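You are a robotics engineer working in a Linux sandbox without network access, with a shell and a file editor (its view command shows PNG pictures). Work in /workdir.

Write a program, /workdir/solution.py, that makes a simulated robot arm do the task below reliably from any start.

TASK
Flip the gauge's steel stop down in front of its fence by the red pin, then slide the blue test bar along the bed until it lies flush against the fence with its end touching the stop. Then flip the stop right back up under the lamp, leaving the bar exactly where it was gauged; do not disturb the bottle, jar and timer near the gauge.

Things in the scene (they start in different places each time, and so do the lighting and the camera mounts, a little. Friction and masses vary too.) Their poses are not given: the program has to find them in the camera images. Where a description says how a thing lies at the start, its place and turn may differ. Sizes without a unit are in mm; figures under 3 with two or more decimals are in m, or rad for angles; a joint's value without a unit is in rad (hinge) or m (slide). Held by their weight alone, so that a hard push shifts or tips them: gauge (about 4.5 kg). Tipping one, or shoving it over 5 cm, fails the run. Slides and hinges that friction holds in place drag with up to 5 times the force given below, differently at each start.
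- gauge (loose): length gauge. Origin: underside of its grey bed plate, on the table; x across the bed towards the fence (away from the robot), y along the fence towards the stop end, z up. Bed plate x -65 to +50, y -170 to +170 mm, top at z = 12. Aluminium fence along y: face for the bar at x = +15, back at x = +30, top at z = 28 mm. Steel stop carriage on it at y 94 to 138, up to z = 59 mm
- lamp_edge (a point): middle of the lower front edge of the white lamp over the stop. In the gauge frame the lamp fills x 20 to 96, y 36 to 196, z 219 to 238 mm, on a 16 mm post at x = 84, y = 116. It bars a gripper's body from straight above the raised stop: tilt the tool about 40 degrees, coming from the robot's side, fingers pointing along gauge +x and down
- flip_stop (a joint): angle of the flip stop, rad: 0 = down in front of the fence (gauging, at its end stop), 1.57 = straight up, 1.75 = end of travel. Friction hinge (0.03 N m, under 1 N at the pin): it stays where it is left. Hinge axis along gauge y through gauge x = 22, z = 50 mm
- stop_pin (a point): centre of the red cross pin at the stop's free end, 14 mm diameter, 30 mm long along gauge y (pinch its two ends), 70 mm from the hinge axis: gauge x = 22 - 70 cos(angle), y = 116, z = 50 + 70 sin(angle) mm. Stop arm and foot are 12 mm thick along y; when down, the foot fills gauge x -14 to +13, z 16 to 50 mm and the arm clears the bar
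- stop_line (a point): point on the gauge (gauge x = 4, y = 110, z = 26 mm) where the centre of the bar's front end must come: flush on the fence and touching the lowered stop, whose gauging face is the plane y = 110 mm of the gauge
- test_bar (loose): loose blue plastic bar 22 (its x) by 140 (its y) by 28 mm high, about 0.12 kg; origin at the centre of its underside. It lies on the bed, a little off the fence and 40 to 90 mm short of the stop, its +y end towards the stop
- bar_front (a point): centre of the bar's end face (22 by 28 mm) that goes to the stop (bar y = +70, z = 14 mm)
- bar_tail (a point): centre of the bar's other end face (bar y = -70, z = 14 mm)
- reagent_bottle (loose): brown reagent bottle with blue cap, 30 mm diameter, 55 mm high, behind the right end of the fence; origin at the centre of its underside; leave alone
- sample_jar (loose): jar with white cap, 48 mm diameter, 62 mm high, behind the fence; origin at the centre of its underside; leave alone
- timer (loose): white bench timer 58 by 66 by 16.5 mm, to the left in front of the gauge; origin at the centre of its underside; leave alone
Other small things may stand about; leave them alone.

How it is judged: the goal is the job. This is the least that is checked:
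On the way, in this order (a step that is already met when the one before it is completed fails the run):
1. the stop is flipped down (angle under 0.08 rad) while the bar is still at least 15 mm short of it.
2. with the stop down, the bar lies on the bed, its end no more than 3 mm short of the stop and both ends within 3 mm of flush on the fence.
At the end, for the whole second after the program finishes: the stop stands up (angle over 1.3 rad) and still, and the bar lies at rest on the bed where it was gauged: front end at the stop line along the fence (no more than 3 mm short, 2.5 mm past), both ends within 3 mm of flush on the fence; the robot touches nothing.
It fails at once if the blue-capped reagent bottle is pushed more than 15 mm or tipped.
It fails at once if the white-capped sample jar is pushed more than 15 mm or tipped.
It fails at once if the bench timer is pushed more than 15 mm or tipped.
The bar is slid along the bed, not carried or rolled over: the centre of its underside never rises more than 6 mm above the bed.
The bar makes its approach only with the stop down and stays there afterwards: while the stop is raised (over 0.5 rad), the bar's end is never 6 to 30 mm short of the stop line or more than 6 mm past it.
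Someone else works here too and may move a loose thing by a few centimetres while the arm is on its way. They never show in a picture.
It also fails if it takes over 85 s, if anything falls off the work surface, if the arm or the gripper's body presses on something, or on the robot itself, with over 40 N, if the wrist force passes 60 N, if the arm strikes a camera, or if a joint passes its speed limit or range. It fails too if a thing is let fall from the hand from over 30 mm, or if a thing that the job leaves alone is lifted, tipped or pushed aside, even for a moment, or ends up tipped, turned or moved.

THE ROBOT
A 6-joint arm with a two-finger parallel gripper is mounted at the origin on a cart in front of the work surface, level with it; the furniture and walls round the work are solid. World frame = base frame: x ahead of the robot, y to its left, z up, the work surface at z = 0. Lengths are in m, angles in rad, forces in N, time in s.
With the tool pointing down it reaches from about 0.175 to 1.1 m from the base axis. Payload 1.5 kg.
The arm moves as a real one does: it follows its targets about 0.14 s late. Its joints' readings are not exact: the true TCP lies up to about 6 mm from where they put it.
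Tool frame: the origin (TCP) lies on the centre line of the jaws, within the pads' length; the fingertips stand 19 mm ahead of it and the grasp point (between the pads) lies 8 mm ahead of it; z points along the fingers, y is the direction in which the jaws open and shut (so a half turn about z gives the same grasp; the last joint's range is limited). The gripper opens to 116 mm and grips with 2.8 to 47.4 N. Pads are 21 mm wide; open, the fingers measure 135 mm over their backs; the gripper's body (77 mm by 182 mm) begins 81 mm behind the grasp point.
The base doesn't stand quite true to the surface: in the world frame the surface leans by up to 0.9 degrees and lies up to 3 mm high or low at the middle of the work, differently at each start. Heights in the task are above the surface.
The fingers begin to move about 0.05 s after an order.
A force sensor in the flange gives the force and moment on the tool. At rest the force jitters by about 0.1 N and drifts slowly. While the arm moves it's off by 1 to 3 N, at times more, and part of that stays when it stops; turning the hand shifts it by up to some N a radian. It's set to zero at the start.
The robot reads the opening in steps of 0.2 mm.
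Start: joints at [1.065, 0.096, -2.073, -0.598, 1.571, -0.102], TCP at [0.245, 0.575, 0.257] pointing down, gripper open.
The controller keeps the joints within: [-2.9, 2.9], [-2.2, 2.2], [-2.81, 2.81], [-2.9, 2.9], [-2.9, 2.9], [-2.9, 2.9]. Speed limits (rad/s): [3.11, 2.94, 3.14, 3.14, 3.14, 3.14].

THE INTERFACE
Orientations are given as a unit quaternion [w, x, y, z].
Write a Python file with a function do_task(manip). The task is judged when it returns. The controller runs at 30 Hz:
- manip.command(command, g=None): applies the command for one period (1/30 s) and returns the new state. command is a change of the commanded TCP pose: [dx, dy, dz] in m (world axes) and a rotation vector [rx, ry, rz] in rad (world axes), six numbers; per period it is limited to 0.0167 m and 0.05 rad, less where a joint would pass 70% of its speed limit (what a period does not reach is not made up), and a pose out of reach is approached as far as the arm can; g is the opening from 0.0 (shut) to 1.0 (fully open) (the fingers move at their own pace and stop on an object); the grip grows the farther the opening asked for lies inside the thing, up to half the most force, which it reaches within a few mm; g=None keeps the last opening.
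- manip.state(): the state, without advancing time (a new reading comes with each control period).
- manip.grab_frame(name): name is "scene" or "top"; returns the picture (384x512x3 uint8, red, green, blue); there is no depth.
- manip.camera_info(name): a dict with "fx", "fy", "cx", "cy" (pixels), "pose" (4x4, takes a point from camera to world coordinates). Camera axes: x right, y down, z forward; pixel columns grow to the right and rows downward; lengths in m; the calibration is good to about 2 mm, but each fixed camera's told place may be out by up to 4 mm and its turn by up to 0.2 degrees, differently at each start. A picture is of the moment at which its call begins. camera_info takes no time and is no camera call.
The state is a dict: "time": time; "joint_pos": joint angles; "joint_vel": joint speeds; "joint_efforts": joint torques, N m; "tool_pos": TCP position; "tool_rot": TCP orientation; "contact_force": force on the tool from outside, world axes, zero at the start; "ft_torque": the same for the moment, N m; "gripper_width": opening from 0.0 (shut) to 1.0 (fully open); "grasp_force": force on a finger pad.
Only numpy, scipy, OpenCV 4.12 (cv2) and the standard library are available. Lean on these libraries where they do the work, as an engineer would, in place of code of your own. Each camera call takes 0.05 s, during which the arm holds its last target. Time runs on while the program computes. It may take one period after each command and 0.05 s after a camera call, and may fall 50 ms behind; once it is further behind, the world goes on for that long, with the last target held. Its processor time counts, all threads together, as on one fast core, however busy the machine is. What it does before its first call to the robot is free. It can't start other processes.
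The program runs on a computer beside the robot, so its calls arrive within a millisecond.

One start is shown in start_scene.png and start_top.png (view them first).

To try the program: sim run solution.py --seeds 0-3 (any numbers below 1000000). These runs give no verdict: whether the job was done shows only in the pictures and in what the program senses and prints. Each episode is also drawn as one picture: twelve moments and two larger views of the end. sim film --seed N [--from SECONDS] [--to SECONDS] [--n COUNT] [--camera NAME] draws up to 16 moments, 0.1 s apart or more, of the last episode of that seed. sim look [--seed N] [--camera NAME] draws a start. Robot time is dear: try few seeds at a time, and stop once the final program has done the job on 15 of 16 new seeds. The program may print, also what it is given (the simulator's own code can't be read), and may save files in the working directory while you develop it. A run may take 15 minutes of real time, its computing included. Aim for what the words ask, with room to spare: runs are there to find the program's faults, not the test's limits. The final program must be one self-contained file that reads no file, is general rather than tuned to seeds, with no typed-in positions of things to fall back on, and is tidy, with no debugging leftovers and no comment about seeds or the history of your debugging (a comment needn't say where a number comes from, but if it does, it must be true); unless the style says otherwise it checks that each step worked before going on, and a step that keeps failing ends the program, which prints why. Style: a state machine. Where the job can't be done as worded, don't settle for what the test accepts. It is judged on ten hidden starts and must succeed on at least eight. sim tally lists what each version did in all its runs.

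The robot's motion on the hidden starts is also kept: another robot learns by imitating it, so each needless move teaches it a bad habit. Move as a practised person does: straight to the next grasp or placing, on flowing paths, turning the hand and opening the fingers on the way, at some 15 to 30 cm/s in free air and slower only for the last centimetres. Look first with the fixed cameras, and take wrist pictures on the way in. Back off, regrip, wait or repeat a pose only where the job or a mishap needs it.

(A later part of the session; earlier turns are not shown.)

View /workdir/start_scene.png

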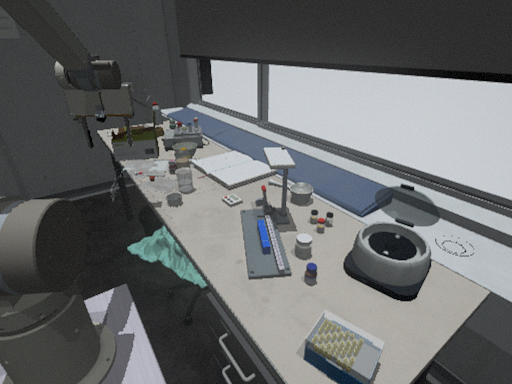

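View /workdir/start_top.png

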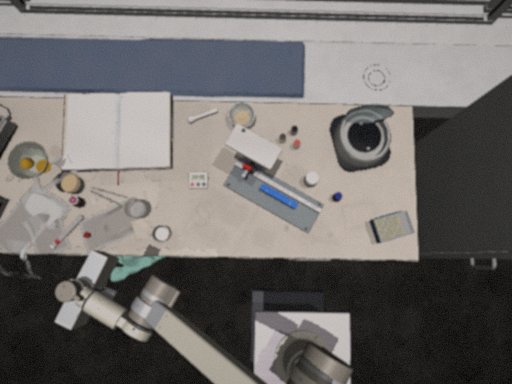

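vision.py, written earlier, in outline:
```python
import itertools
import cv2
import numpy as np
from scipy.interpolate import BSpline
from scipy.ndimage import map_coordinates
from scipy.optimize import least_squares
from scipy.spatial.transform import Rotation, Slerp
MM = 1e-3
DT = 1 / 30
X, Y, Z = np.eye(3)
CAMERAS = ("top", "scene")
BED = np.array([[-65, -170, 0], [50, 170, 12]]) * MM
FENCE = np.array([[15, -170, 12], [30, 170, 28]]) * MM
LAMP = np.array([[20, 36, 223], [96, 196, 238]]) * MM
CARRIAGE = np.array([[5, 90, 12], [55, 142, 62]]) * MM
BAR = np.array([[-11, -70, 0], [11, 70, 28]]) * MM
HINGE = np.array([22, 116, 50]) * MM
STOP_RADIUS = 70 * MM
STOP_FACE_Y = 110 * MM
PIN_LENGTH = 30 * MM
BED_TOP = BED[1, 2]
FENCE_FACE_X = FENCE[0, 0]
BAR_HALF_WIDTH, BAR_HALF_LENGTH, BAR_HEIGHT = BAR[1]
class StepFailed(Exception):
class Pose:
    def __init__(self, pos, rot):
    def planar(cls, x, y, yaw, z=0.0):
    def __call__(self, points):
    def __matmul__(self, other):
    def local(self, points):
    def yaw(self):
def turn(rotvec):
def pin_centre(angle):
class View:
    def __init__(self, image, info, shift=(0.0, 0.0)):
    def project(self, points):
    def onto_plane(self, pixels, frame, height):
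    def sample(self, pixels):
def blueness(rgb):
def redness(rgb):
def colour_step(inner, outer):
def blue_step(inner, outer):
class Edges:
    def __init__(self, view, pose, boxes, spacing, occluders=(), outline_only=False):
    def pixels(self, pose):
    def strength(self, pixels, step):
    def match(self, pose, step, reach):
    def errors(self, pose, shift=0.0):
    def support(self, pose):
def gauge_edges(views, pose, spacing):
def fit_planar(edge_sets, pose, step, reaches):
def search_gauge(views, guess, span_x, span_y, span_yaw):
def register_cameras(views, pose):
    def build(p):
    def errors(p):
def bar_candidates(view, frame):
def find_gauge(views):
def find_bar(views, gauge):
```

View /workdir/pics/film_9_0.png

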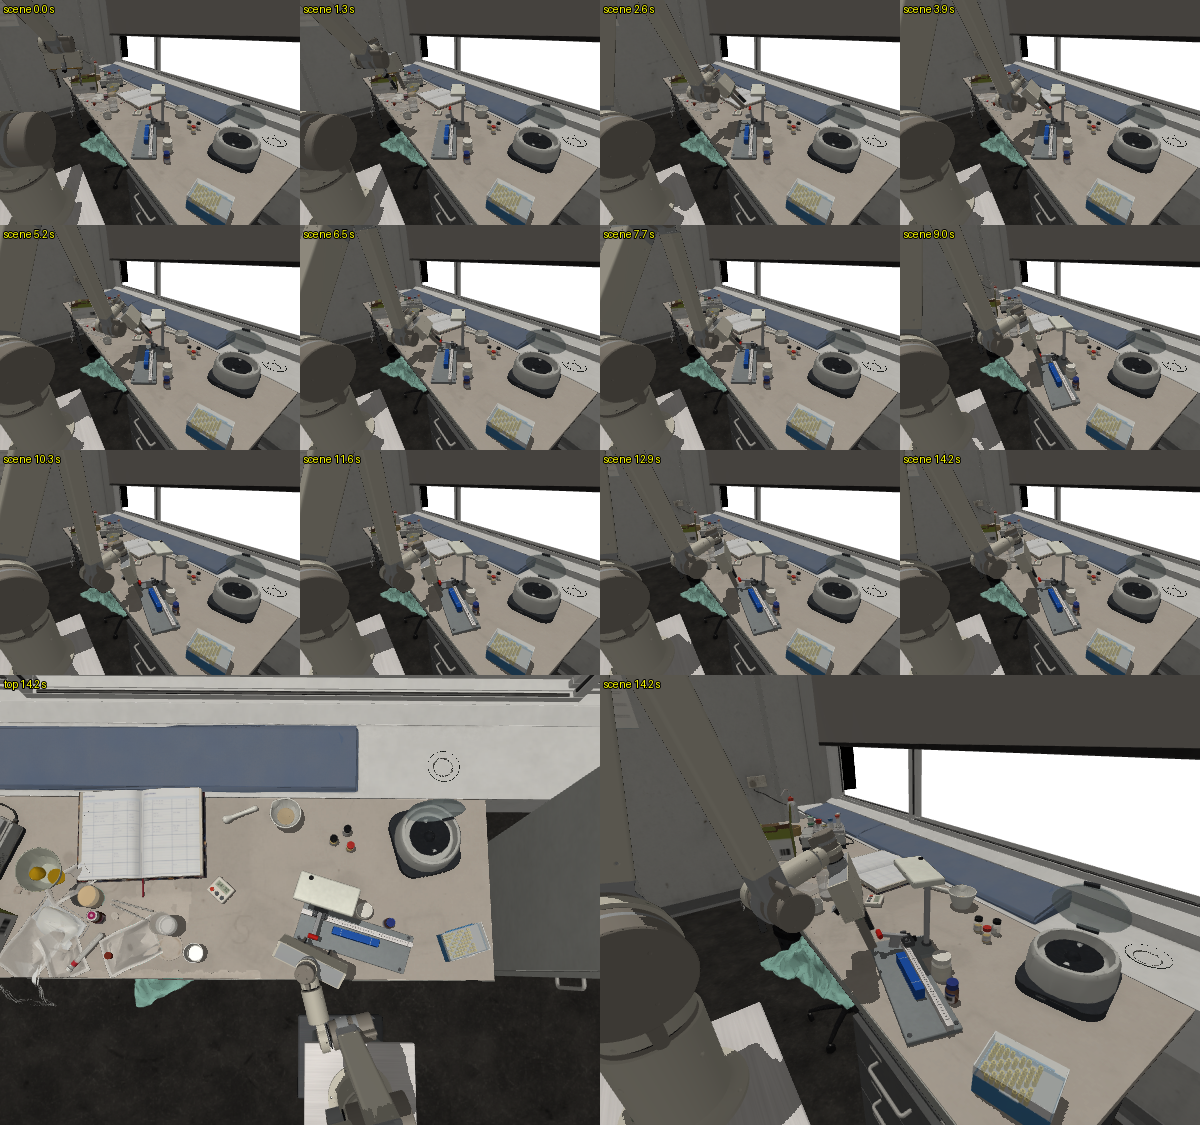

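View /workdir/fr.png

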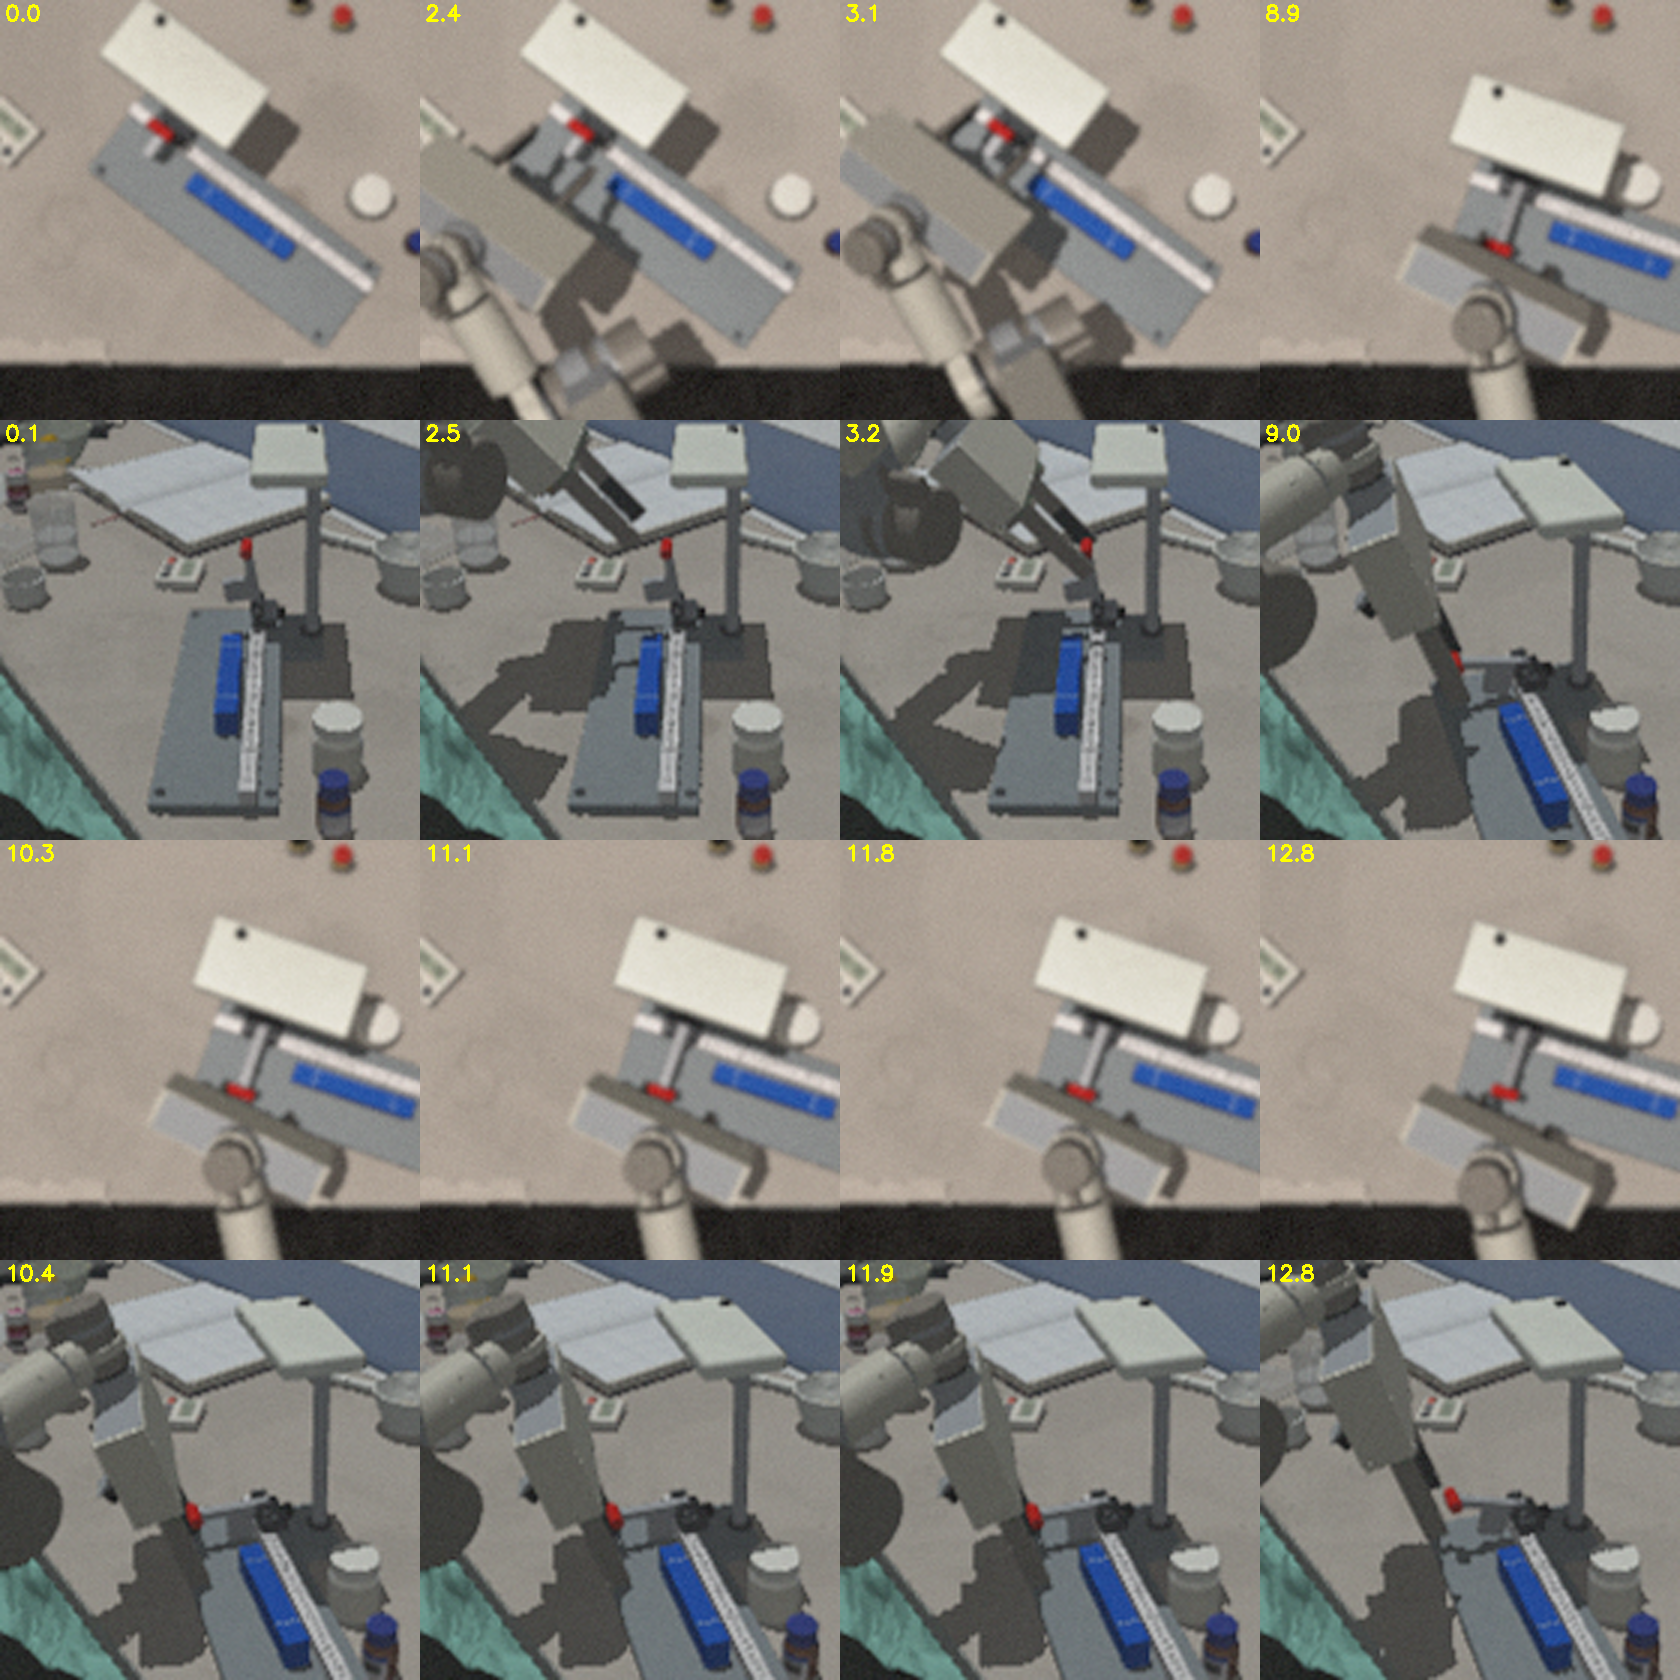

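```bash
cd /workdir; cat > kin.py <<'E'
import pickle
from vision import *
np.set_printoptions(precision=4,suppress=True,linewidth=170)
d=pickle.load(open('data/exp0.pkl','rb'));L=d['log']
Q=np.array([s['joint_pos'] for _,_,s in L]);P=np.array([s['tool_pos'] for _,_,s in L]);R=Rotation.from_quat([np.roll(s['tool_rot'],-1) for _,_,s in L])
print(Q.min(0),Q.max(0))
def rots(ax,Q):
    r=[Rotation.identity(len(Q))]
    for i in range(6): r.append(r[-1]*Rotation.from_rotvec(Q[:,i:i+1]*ax[i]))
    return r
A=[X,Y,Z,-X,-Y,-Z];res=[]
for ax in itertools.product([Z],A[:2]+A[3:5],A[:2]+A[3:5],A,A,A):
    e=rots(ax,Q[::25])[-1].inv()*R[::25];res.append(((e*e[0].inv()).magnitude().max(),np.array(ax),e[0].as_matrix()))
res.sort(key=lambda r:r[0])
for r in res[:2]:print(*r,sep='\n')
ax=res[0][1];r=rots(ax,Q);M=np.concatenate([x.as_matrix() for x in r],2).reshape(-1,21)
x=np.linalg.lstsq(M,P.ravel(),rcond=1e-7)[0];print(x.reshape(7,3),np.abs(M@x-P.ravel()).max())
E
python3 kin.py
```

```text
[ 0.2249 -0.0009 -2.6744 -1.805   0.8886 -0.1025] [ 1.0655  0.674  -2.0738 -0.5975  1.5708  1.1446]
7.967349055175334e-16
[[ 0.  0.  1.]
 [ 0.  1.  0.]
 [-0. -1. -0.]
 [ 0.  1.  0.]
 [ 0.  0.  1.]
 [-0. -1. -0.]]
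[[ 0. -1. -0.]
 [ 0.  0. -1.]
 [ 1.  0.  0.]]
0.4649803220254961
[[ 0.  0.  1.]
 [-0. -1. -0.]
 [-1. -0. -0.]
 [ 0.  1.  0.]
 [-0. -1. -0.]
 [ 1.  0.  0.]]
[[-0.5924  0.6672  0.4515]
 [-0.0523  0.5274 -0.848 ]
 [-0.8039 -0.526  -0.2776]]
[[ 0.     -0.      0.1435]
 [-0.      0.016   0.1435]
 [ 0.      0.016   0.4728]
 [ 0.      0.016   0.4937]
 [-0.      0.016   0.0843]
 [-0.     -0.1112  0.0843]
 [ 0.     -0.1112 -0.    ]] 9.43689570931383e-16
```

```bash
cd /workdir; cat > kin2.py <<'E'
import pickle,sys
from vision import *
np.set_printoptions(precision=1,suppress=True,linewidth=190)
AX=np.array([Z,Y,-Y,Y,Z,-Y]);LK=np.array([[0,.064,.287],[0,0,.4728],[0,0,.4937],[0,0,.1686],[0,0,0],[0,-.2224,0]])
R0=np.array([[0,-1,0],[0,0,-1],[1,0,0.]])
def fk(q):
    R=np.eye(3);p=np.zeros(3);a=[];o=[]
    for ax,l,x in zip(AX,LK,q):
        a.append(R@ax);o.append(p);R=R@turn(ax*x);p=p+R@l
    return p,R@R0,np.r_[np.cross(a,p-np.array(o)).T,np.array(a).T],np.array(o)
def ik(q,p,R):
    for _ in range(4):
        a,b,J,_=fk(q);q=q+np.linalg.solve(J,np.r_[p-a,Rotation.from_matrix(R@b.T).as_rotvec()])
    return q
if __name__=='__main__':
    d=pickle.load(open('data/exp0.pkl','rb'));L=d['log']
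    q=d['s0']['joint_pos'];p,R,_,_=fk(q);QC=[]
    for u,_,s in L:
        p=p+u[:3];R=turn(u[3:])@R;q=ik(q,p,R);QC.append(q)
    QC=np.array(QC);Q=np.array([s['joint_pos'] for _,_,s in L]);V=np.array([s['joint_vel'] for _,_,s in L]);T=np.array([s['time'] for _,_,s in L])
    for j in range(6):
        m=np.abs(V[:,j])>.01;best=[]
        tt=np.arange(0,T[-1],.002);qc=QC[np.clip(np.searchsorted(T-DT,tt)-1,0,None),j]
        from scipy.signal import lfilter
        for tau in np.arange(.002,.14,.01):
            a=np.exp(-.002/tau);f=lfilter([1-a],[1,-a],qc-qc[0])+qc[0]
            for dl in np.arange(0,.14,.005):
                e=np.interp(T-dl,tt,f)-Q[:,j];M=np.c_[np.sign(V[m,j]),np.ones(m.sum())];x=np.linalg.lstsq(M,e[m],rcond=None)[0];best.append((np.std(M@x-e[m])*1e3,tau,dl,*x*1e3,e))
        b=min(best,key=lambda r:r[0]);print(j,['%.3f'%x for x in b[:5]]);QC[:,j]=b[5]
    for i in range(0,len(L),4):print('%.2f'%T[i],' '.join('%5.1f'%x for x in QC[i]*1e3),'|',' '.join('%5.0f'%x for x in V[i]*1e3),'|',L[i][2]['joint_efforts'])
E
python3 kin2.py
```

```text
0 ['2.753', '0.062', '0.105', '1.728', '1.374']
1 ['1.891', '0.062', '0.100', '1.811', '2.849']
2 ['3.455', '0.062', '0.095', '2.925', '-0.679']
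3 ['2.334', '0.082', '0.075', '0.383', '0.795']
4 ['2.492', '0.072', '0.080', '-0.272', '-0.092']
5 ['0.864', '0.092', '0.060', '1.976', '-0.447']
0.21  -0.3  -0.3  -0.5  -0.6  -0.4   0.8 |     1    -1    -0    -1    -1     1 | [ -0.2 -30.9  16.1  -2.4  -0.    0. ]
0.34  -0.7  -0.5  -1.4  -2.2  -0.9   1.2 |    -2   -16    -0    -0   -45    80 | [-11.1 -41.9   8.   -4.2  -0.6   0.5]
0.47  -1.8   0.0  -4.3  -1.0  -0.0   0.7 |   -87   -91  -143  -176  -113   224 | [-15.1 -42.    3.2  -4.2  -0.7   0.5]
0.61   0.1   1.6  -1.4   0.1   0.3   0.8 |  -154  -137  -240  -254  -186   361 | [-13.2 -38.7   6.   -4.4  -0.7   0.6]
0.74   1.3   2.0  -0.8   0.1   0.1   1.2 |  -201  -156  -280  -343  -257   479 | [-13.6 -36.3   5.6  -4.4  -0.7   0.6]
0.88   1.8   2.1  -1.1   0.2  -0.0   1.2 |  -246  -152  -316  -416  -323   572 | [-13.8 -32.6   5.8  -4.5  -0.8   0.6]
1.01   2.2   2.1  -1.0   0.4  -0.1   1.5 |  -290  -120  -322  -471  -376   638 | [-13.8 -28.4   6.3  -4.5  -0.8   0.6]
1.14   2.5   1.8  -1.2   0.2  -0.4   1.6 |  -322   -58  -304  -518  -417   686 | [-13.6 -24.3   6.8  -4.5  -0.9   0.6]
1.27   2.6   1.9  -1.1  -0.0  -0.5   1.5 |  -347    -2  -264  -550  -444   713 | [-13.2 -10.5   7.5  -4.7  -0.9   0.6]
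1.41   2.7   7.2  -1.0   0.3  -0.4   1.7 |  -360   106  -207  -583  -454   724 | [-13.   15.3   7.5  -4.5  -0.9   0.6]
1.54   2.7   7.8  -1.2  -0.2  -0.6   1.6 |  -362   242  -142  -586  -449   723 | [-12.3  11.8   7.8  -4.5  -1.    0.6]
1.68   2.4   7.0  -1.1  -0.6  -0.5   1.4 |  -350   340   -67  -575  -429   710 | [-11.4   9.8   7.8  -4.5  -1.    0.6]
1.81   2.1   6.4  -1.1  -0.9  -0.4   1.4 |  -323   412     4  -532  -398   687 | [-10.4   6.9   7.6  -4.4  -1.    0.6]
1.94   1.6   6.4   3.7  -1.4  -0.4   1.4 |  -278   450     2  -459  -352   649 | [-9.3  2.5 19.2 -4.3 -1.1  0.6]
2.08   1.0   6.2   9.0  -2.2  -0.4   1.0 |  -220   446    96  -370  -300   589 | [-8.2 -3.7 21.1 -4.4 -1.1  0.6]
2.21   0.4   6.3   8.5  -2.5  -0.2   0.9 |  -154   394   119  -266  -235   501 | [ -7.4 -10.2  17.8  -4.3  -1.1   0.6]
2.34  -0.2   7.0   8.4  -3.1  -0.2   0.7 |   -91   293    95  -165  -161   364 | [ -7.1 -17.4  16.6  -4.3  -1.1   0.5]
2.58  -1.1   5.7   4.5  -2.7   0.7  -0.6 |    -8    56    44   -23   -29    65 | [ -8.6 -18.8  15.8  -4.3  -1.1   0.5]
2.71  -0.7   3.1   1.2  -0.8   1.3  -1.9 |   -39    96    37  -133    -1    -2 | [-14.4   5.4  17.   -4.5  -1.   -0.1]
2.84   0.1   1.5  -0.1   0.0   3.8  -2.5 |  -118   281    71  -285    46  -142 | [-14.4   6.   17.3  -4.4   0.1  -0.5]
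2.98   0.9  -1.3  -0.6  -0.5   3.6  -2.3 |  -143   336    87  -322    43  -158 | [-10.3 -11.2  16.2  -4.4   0.1  -0.5]
3.11   0.8  -1.7  -0.5  -1.3   3.3  -1.8 |  -102   236    72  -219    37  -113 | [ -6.5 -26.2  14.7  -4.2   0.1  -0.5]
3.34  -0.4   0.6  -0.7  -1.4   2.3  -0.6 |    -0     2     2   -22     5   -10 | [ -8.3 -20.7  14.7  -4.2   0.1  -0.5]
3.48  -0.6   1.1  -0.6  -1.6   2.0  -0.5 |     0    -0     0    -2     0    -3 | [ -7.5 -22.   15.   -4.2   0.1  -0.5]
3.61  -0.7   1.2  -0.5  -1.6   1.8  -0.5 |     1     0    -0    -1     0    -1 | [ -7.2 -22.1  15.2  -4.3   0.1  -0.5]
3.74  -0.7   1.2  -0.6  -1.6   1.8  -0.5 |     1     0    -1    -0     0     0 | [ -7.  -22.1  15.4  -4.3   0.1  -0.5]
3.88  -0.7   1.2  -0.6  -1.6   1.7  -0.5 |     0     1    -3     2    -0     1 | [ -6.9 -22.1  15.7  -4.3   0.1  -0.5]
4.01  -0.7   1.2  -0.5  -1.6   1.7  -0.5 |    -1    -0    -2    -2    -2     1 | [ -6.7 -22.1  15.9  -4.3   0.1  -0.5]
4.14  -0.7   1.2  -0.5  -1.6   1.7  -0.4 |     0    -1    -1     0    -1     2 | [ -6.6 -22.1  16.1  -4.3   0.1  -0.5]
4.28  -0.7   1.2  -0.5  -1.6   1.7  -0.4 |     0    -0    -0     1     2     1 | [ -6.5 -22.1  16.4  -4.2   0.1  -0.5]
4.41  -0.7   1.2  -0.9  -1.6   1.7  -0.4 |     0     0    10    -1     1     2 | [ -6.3 -22.1  15.1  -4.2   0.1  -0.5]
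4.54  -0.7   1.2  -1.7  -1.6   1.7  -0.5 |    -1    -1     0    -1     1     0 | [ -6.2 -22.1  14.7  -4.2   0.1  -0.5]
4.67  -0.7   1.2  -1.6  -1.6   1.9  -0.4 |    -1    -1    -4     1    -6     1 | [ -6.  -22.1  14.8  -4.2   0.1  -0.5]
4.81  -0.6   1.2  -1.5  -1.7   2.4  -0.5 |    -1     0     1     0    -1    -1 | [ -6.  -22.1  14.8  -4.2   0.1  -0.5]
4.94  -0.6   1.2  -1.5  -1.7   2.4  -0.5 |     0     1     1     1    -0    -1 | [ -6.  -22.1  14.8  -4.2   0.1  -0.5]
5.08  -0.6   1.2  -1.5  -1.7   2.4  -0.4 |     1    -1    -0     1     1    -0 | [ -5.3 -22.4  14.6  -4.2   0.1  -0.5]
5.21   0.6   0.9  -2.3  -0.9   2.0   2.2 |    -0    -0     1    -4    -4    -3 | [  8.  -26.8  11.3  -3.7  -0.1   0.5]
5.34   5.1  -0.7  -5.7   1.2   2.1   3.6 |    53    -3   -15    19   -35    90 | [ 19.5 -31.6   5.7  -2.9   0.    0.8]
5.47   6.7  -1.0  -7.6   3.3   3.4   2.8 |   112     2   -48    15   -43   139 | [ 18.7 -24.4   4.6  -2.1   0.4   0.5]
5.61   6.8   1.5  -7.7   3.1   3.5   3.0 |   138    38   -48    -1   -69   160 | [17.  -9.1  4.8 -2.4  0.5  0.5]
5.74   6.2   3.3  -8.4   1.1   7.9   2.8 |   142    99   -35   -52   -23   161 | [13.3 -1.9  4.2 -3.4  1.9  0.5]
5.88   5.3   3.9  -8.7   1.8   5.2   2.6 |   121   167   -13  -102    -5   131 | [ 9.3 -3.2  3.6 -3.1  1.   0.5]
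6.01   4.5   3.6  -8.8   1.6   2.4   2.5 |    88   201     0  -133     4    93 | [ 6.4 -6.8  3.8 -3.2  0.1  0.4]
6.14   3.8   3.6  -7.1   2.5  -0.7   2.6 |    53   197     6  -158     5    53 | [  4.2 -10.9   7.5  -2.6  -0.8   0.5]
6.28   3.3   3.8  -6.0   4.1  -2.2   2.6 |    24   154    24  -101     3    26 | [  3.  -14.4   6.7  -2.1  -1.3   0.5]
6.41   3.0   4.1  -6.0   3.4  -2.8   2.6 |     8    80    16   -56     1     7 | [  3.  -18.5   6.1  -2.1  -1.4   0.5]
6.54   2.9   4.0  -5.9   3.4  -3.0   2.6 |     1    33     7   -33    -1     2 | [  3.  -12.8   6.5  -2.2  -1.5   0.5]
6.67   2.7   4.5  -5.7   3.3  -3.1   2.6 |     1    34     6   -26    -0    -2 | [  2.6 -11.5   6.8  -2.3  -1.5   0.5]
6.81   2.5   4.5  -5.6   3.3  -3.1   2.6 |     1    34     8   -25     1     1 | [  2.2 -11.9   6.8  -2.3  -1.5   0.6]
6.94   2.4   4.5  -5.6   3.1  -3.2   2.7 |    -0    34     8   -23     1     3 | [  2.1 -12.2   6.7  -2.4  -1.5   0.6]
7.08   2.4   4.4  -5.6   3.0  -3.2   2.7 |     2    33    10   -21     1     1 | [  2.  -12.4   6.7  -2.4  -1.5   0.6]
7.21   2.4   4.4  -5.6   3.0  -3.3   2.7 |     1    33     7   -27     2    -1 | [  2.  -12.5   6.6  -2.4  -1.5   0.6]
7.34   2.4   4.4  -5.6   2.9  -3.2   2.7 |    -1    34     9   -24     1     1 | [  2.1 -12.7   6.4  -2.5  -1.5   0.6]
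7.47   2.4   4.7  -5.7   2.8  -3.1   2.7 |    -1    24     6   -17    -3    -2 | [  2.1 -15.3   6.   -2.4  -1.5   0.6]
7.61   2.5   4.7  -5.6   3.7  -2.9   2.7 |    -7     7    -3     5   -14    -0 | [  2.1 -12.8   6.4  -2.1  -1.5   0.6]
7.74   2.6   3.5  -5.3   3.3  -0.5   1.5 |     0    11     0    -1    -7     8 | [  5.2 -17.1   3.7  -1.3  -1.1   0.5]
7.88   2.6   2.4  -5.4   2.6   0.3   0.7 |     1     1    -2    39    -0    -1 | [  8.6 -22.   -0.8  -0.6  -1.1   0.5]
8.01   0.8  -1.5  -4.3  -1.1   1.0  -1.9 |    -1  -171  -111   144   181  -128 | [-13.1 -86.7  -7.5  -1.    0.   -0.5]
8.14  -2.9  -1.9  -2.4  -0.7   0.9  -2.3 |  -185  -474  -311    82   382  -323 | [-21.4 -67.   -8.5  -0.9   0.1  -0.6]
8.28  -3.6   0.8  -6.0   1.7  -8.0  -1.9 |  -330  -574  -416    26   466  -490 | [-28.7 -53.1 -15.2  -0.   -2.9  -0.4]
8.41  -3.4   2.1  -7.0   1.8  -3.2  -3.0 |  -484  -572  -529    56   647  -629 | [-23.6 -46.1  -9.2   0.   -1.7  -0.5]
8.54  -2.2   1.7  -5.5   1.0  -0.9  -3.4 |  -566  -524  -491    84   665  -692 | [-20.  -36.6  -4.9  -0.1  -1.4  -0.5]
8.68  -2.5   1.1  -4.7   1.3  -0.1  -3.4 |  -565  -377  -391    80   583  -667 | [-15.4 -21.1  -2.3  -0.3  -1.4  -0.5]
8.81  -4.3   0.1  -4.9   3.2   0.0  -3.6 |  -436   -87  -230     0   424  -503 | [-7.4 -0.7 -0.3 -0.5 -1.5 -0.5]
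9.04  -6.9   7.2  -3.4  -5.4  -2.1  -1.8 |   -38    58     2   -36    76   -70 | [-9.4 -9.8 -3.  -2.9 -1.8 -0.4]
9.18  -7.8   4.7  -3.2  -3.9  -2.6  -1.8 |    -1   143    -1  -164    11   -17 | [-13.6  21.4  -0.8  -3.4  -1.5  -0.4]
9.31  -8.0   5.5   0.3  -1.3  -3.2  -2.3 |     1   400     8  -401     2     3 | [-13.3  20.2   6.9  -2.   -1.5  -0.5]
9.44  -8.1   6.8   2.2   2.8  -4.8  -2.0 |    -2   463    62  -364     3    -3 | [-13.2  -1.6   3.9  -0.3  -2.   -0.4]
9.57  -8.1   7.3   2.1   0.6  -4.4  -2.1 |     0   245    32  -170   -18    -6 | [-13.2 -24.3   2.1  -0.5  -2.   -0.4]
9.71  -8.1   6.2   2.4   0.6  -4.6  -2.1 |    -1    73     9   -77    -2     0 | [-13.2  -7.4   3.6  -0.8  -2.   -0.4]
9.84  -8.1   7.7   3.3   1.8  -4.6  -2.0 |     1    51    -0   -84    -0     1 | [-13.2  -5.1   4.9  -0.   -2.   -0.4]
9.97  -8.1   5.8   3.1   5.3  -4.6  -1.6 |    -1    -0     0     0    -2    -0 | [-13.2 -20.7   3.5   1.1  -2.   -0.3]
10.11  -8.1   3.7   2.8   6.8  -4.6  -1.6 |    -1    -1    -2     2    -2    -1 | [-13.2 -33.9   2.7   2.1  -2.   -0.3]
10.24  -8.1   0.5   1.5   5.9  -4.6  -1.6 |     1   -52     0    87     0    -1 | [-13.2 -33.5   0.8   0.9  -2.   -0.3]
10.47  -8.1  -0.4   0.7   2.2  -4.4  -1.7 |     1     0    -0    -1    -1     0 | [-13.5 -36.5   0.5   0.   -2.   -0.3]
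10.61  -8.3  -0.3   1.5   2.7  -4.7  -1.6 |   -16    -0    -2     3    12   -21 | [-16.3 -34.4   3.    0.3  -2.   -0.3]
10.74  -8.7  -0.1   2.0   2.7  -4.9  -0.5 |    -1     0     0     1     1    -0 | [-10.  -36.2   1.2   0.2  -2.1   0. ]
10.88  -6.8  -0.4   1.0   2.4  -5.2   0.4 |     1    -1    -1    -3    -0    -1 | [ -9.3 -36.4   0.7   0.1  -2.2   0.4]
11.01  -6.6  -0.4   0.9   2.4  -5.3   0.6 |     1     0     2     1     1     0 | [ -9.2 -36.5   0.6   0.1  -2.2   0.4]
11.24  -5.0  -0.7  -0.1   1.9  -5.7   1.5 |     1     1     0    -1     2    10 | [ -2.6 -37.9  -0.1   0.1  -2.4   0.8]
11.38  -2.9  -0.7   2.1   4.1  -6.4   1.6 |     7    -8     2    16    -6    28 | [  6.  -36.    5.6   1.   -2.7   0.8]
11.51  -1.1   0.0   5.3   4.9  -4.0   1.5 |    20    -4    12    42   -41    26 | [  5.4 -33.5   8.3   0.9  -1.9   0.7]
11.64  -1.7   0.3   4.4   3.0  -3.0   0.1 |     0    -1    -1    -0     0    -0 | [ -0.4 -33.6   4.7   0.2  -1.6   0.3]
11.78  -2.8   0.3   3.3   2.0  -2.8  -0.5 |    -1     1     1    -2     2    -0 | [ -0.7 -33.6   4.1  -0.1  -1.6   0.1]
12.01  -3.0   0.3   3.2   1.8  -2.8  -0.7 |    -1    -1     1    -1     1     0 | [ -0.3 -34.5   2.9  -0.3  -1.5   0. ]
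12.14  -2.4   1.3  -0.7  -0.9  -3.1   0.3 |    -1  -111   -48    38    -4     2 | [  6.9 -65.2  -9.9  -0.5  -1.7   0.4]
12.28  -0.1   1.0  -5.4  -0.8  -2.0   0.5 |    32  -463  -162   345   -17    39 | [ 11.  -71.8  -9.    0.1  -1.3   0.4]
12.41   0.4   1.7  -3.4  -2.5  -0.7   0.8 |    47  -655  -156   540    -9    45 | [  9.8 -49.4  -1.5  -0.9  -0.9   0.5]
12.54   0.5   1.6  -1.3  -2.2  -0.9   0.8 |    41  -576   -75   478    -9    37 | [  8.4 -23.    1.3  -1.3  -1.    0.5]
12.68   0.7   0.9  -1.8   0.7  -0.2   0.5 |    19  -265   -16   207   -11    23 | [ 8.2 -0.2  0.1 -0.9 -0.7  0.5]
```

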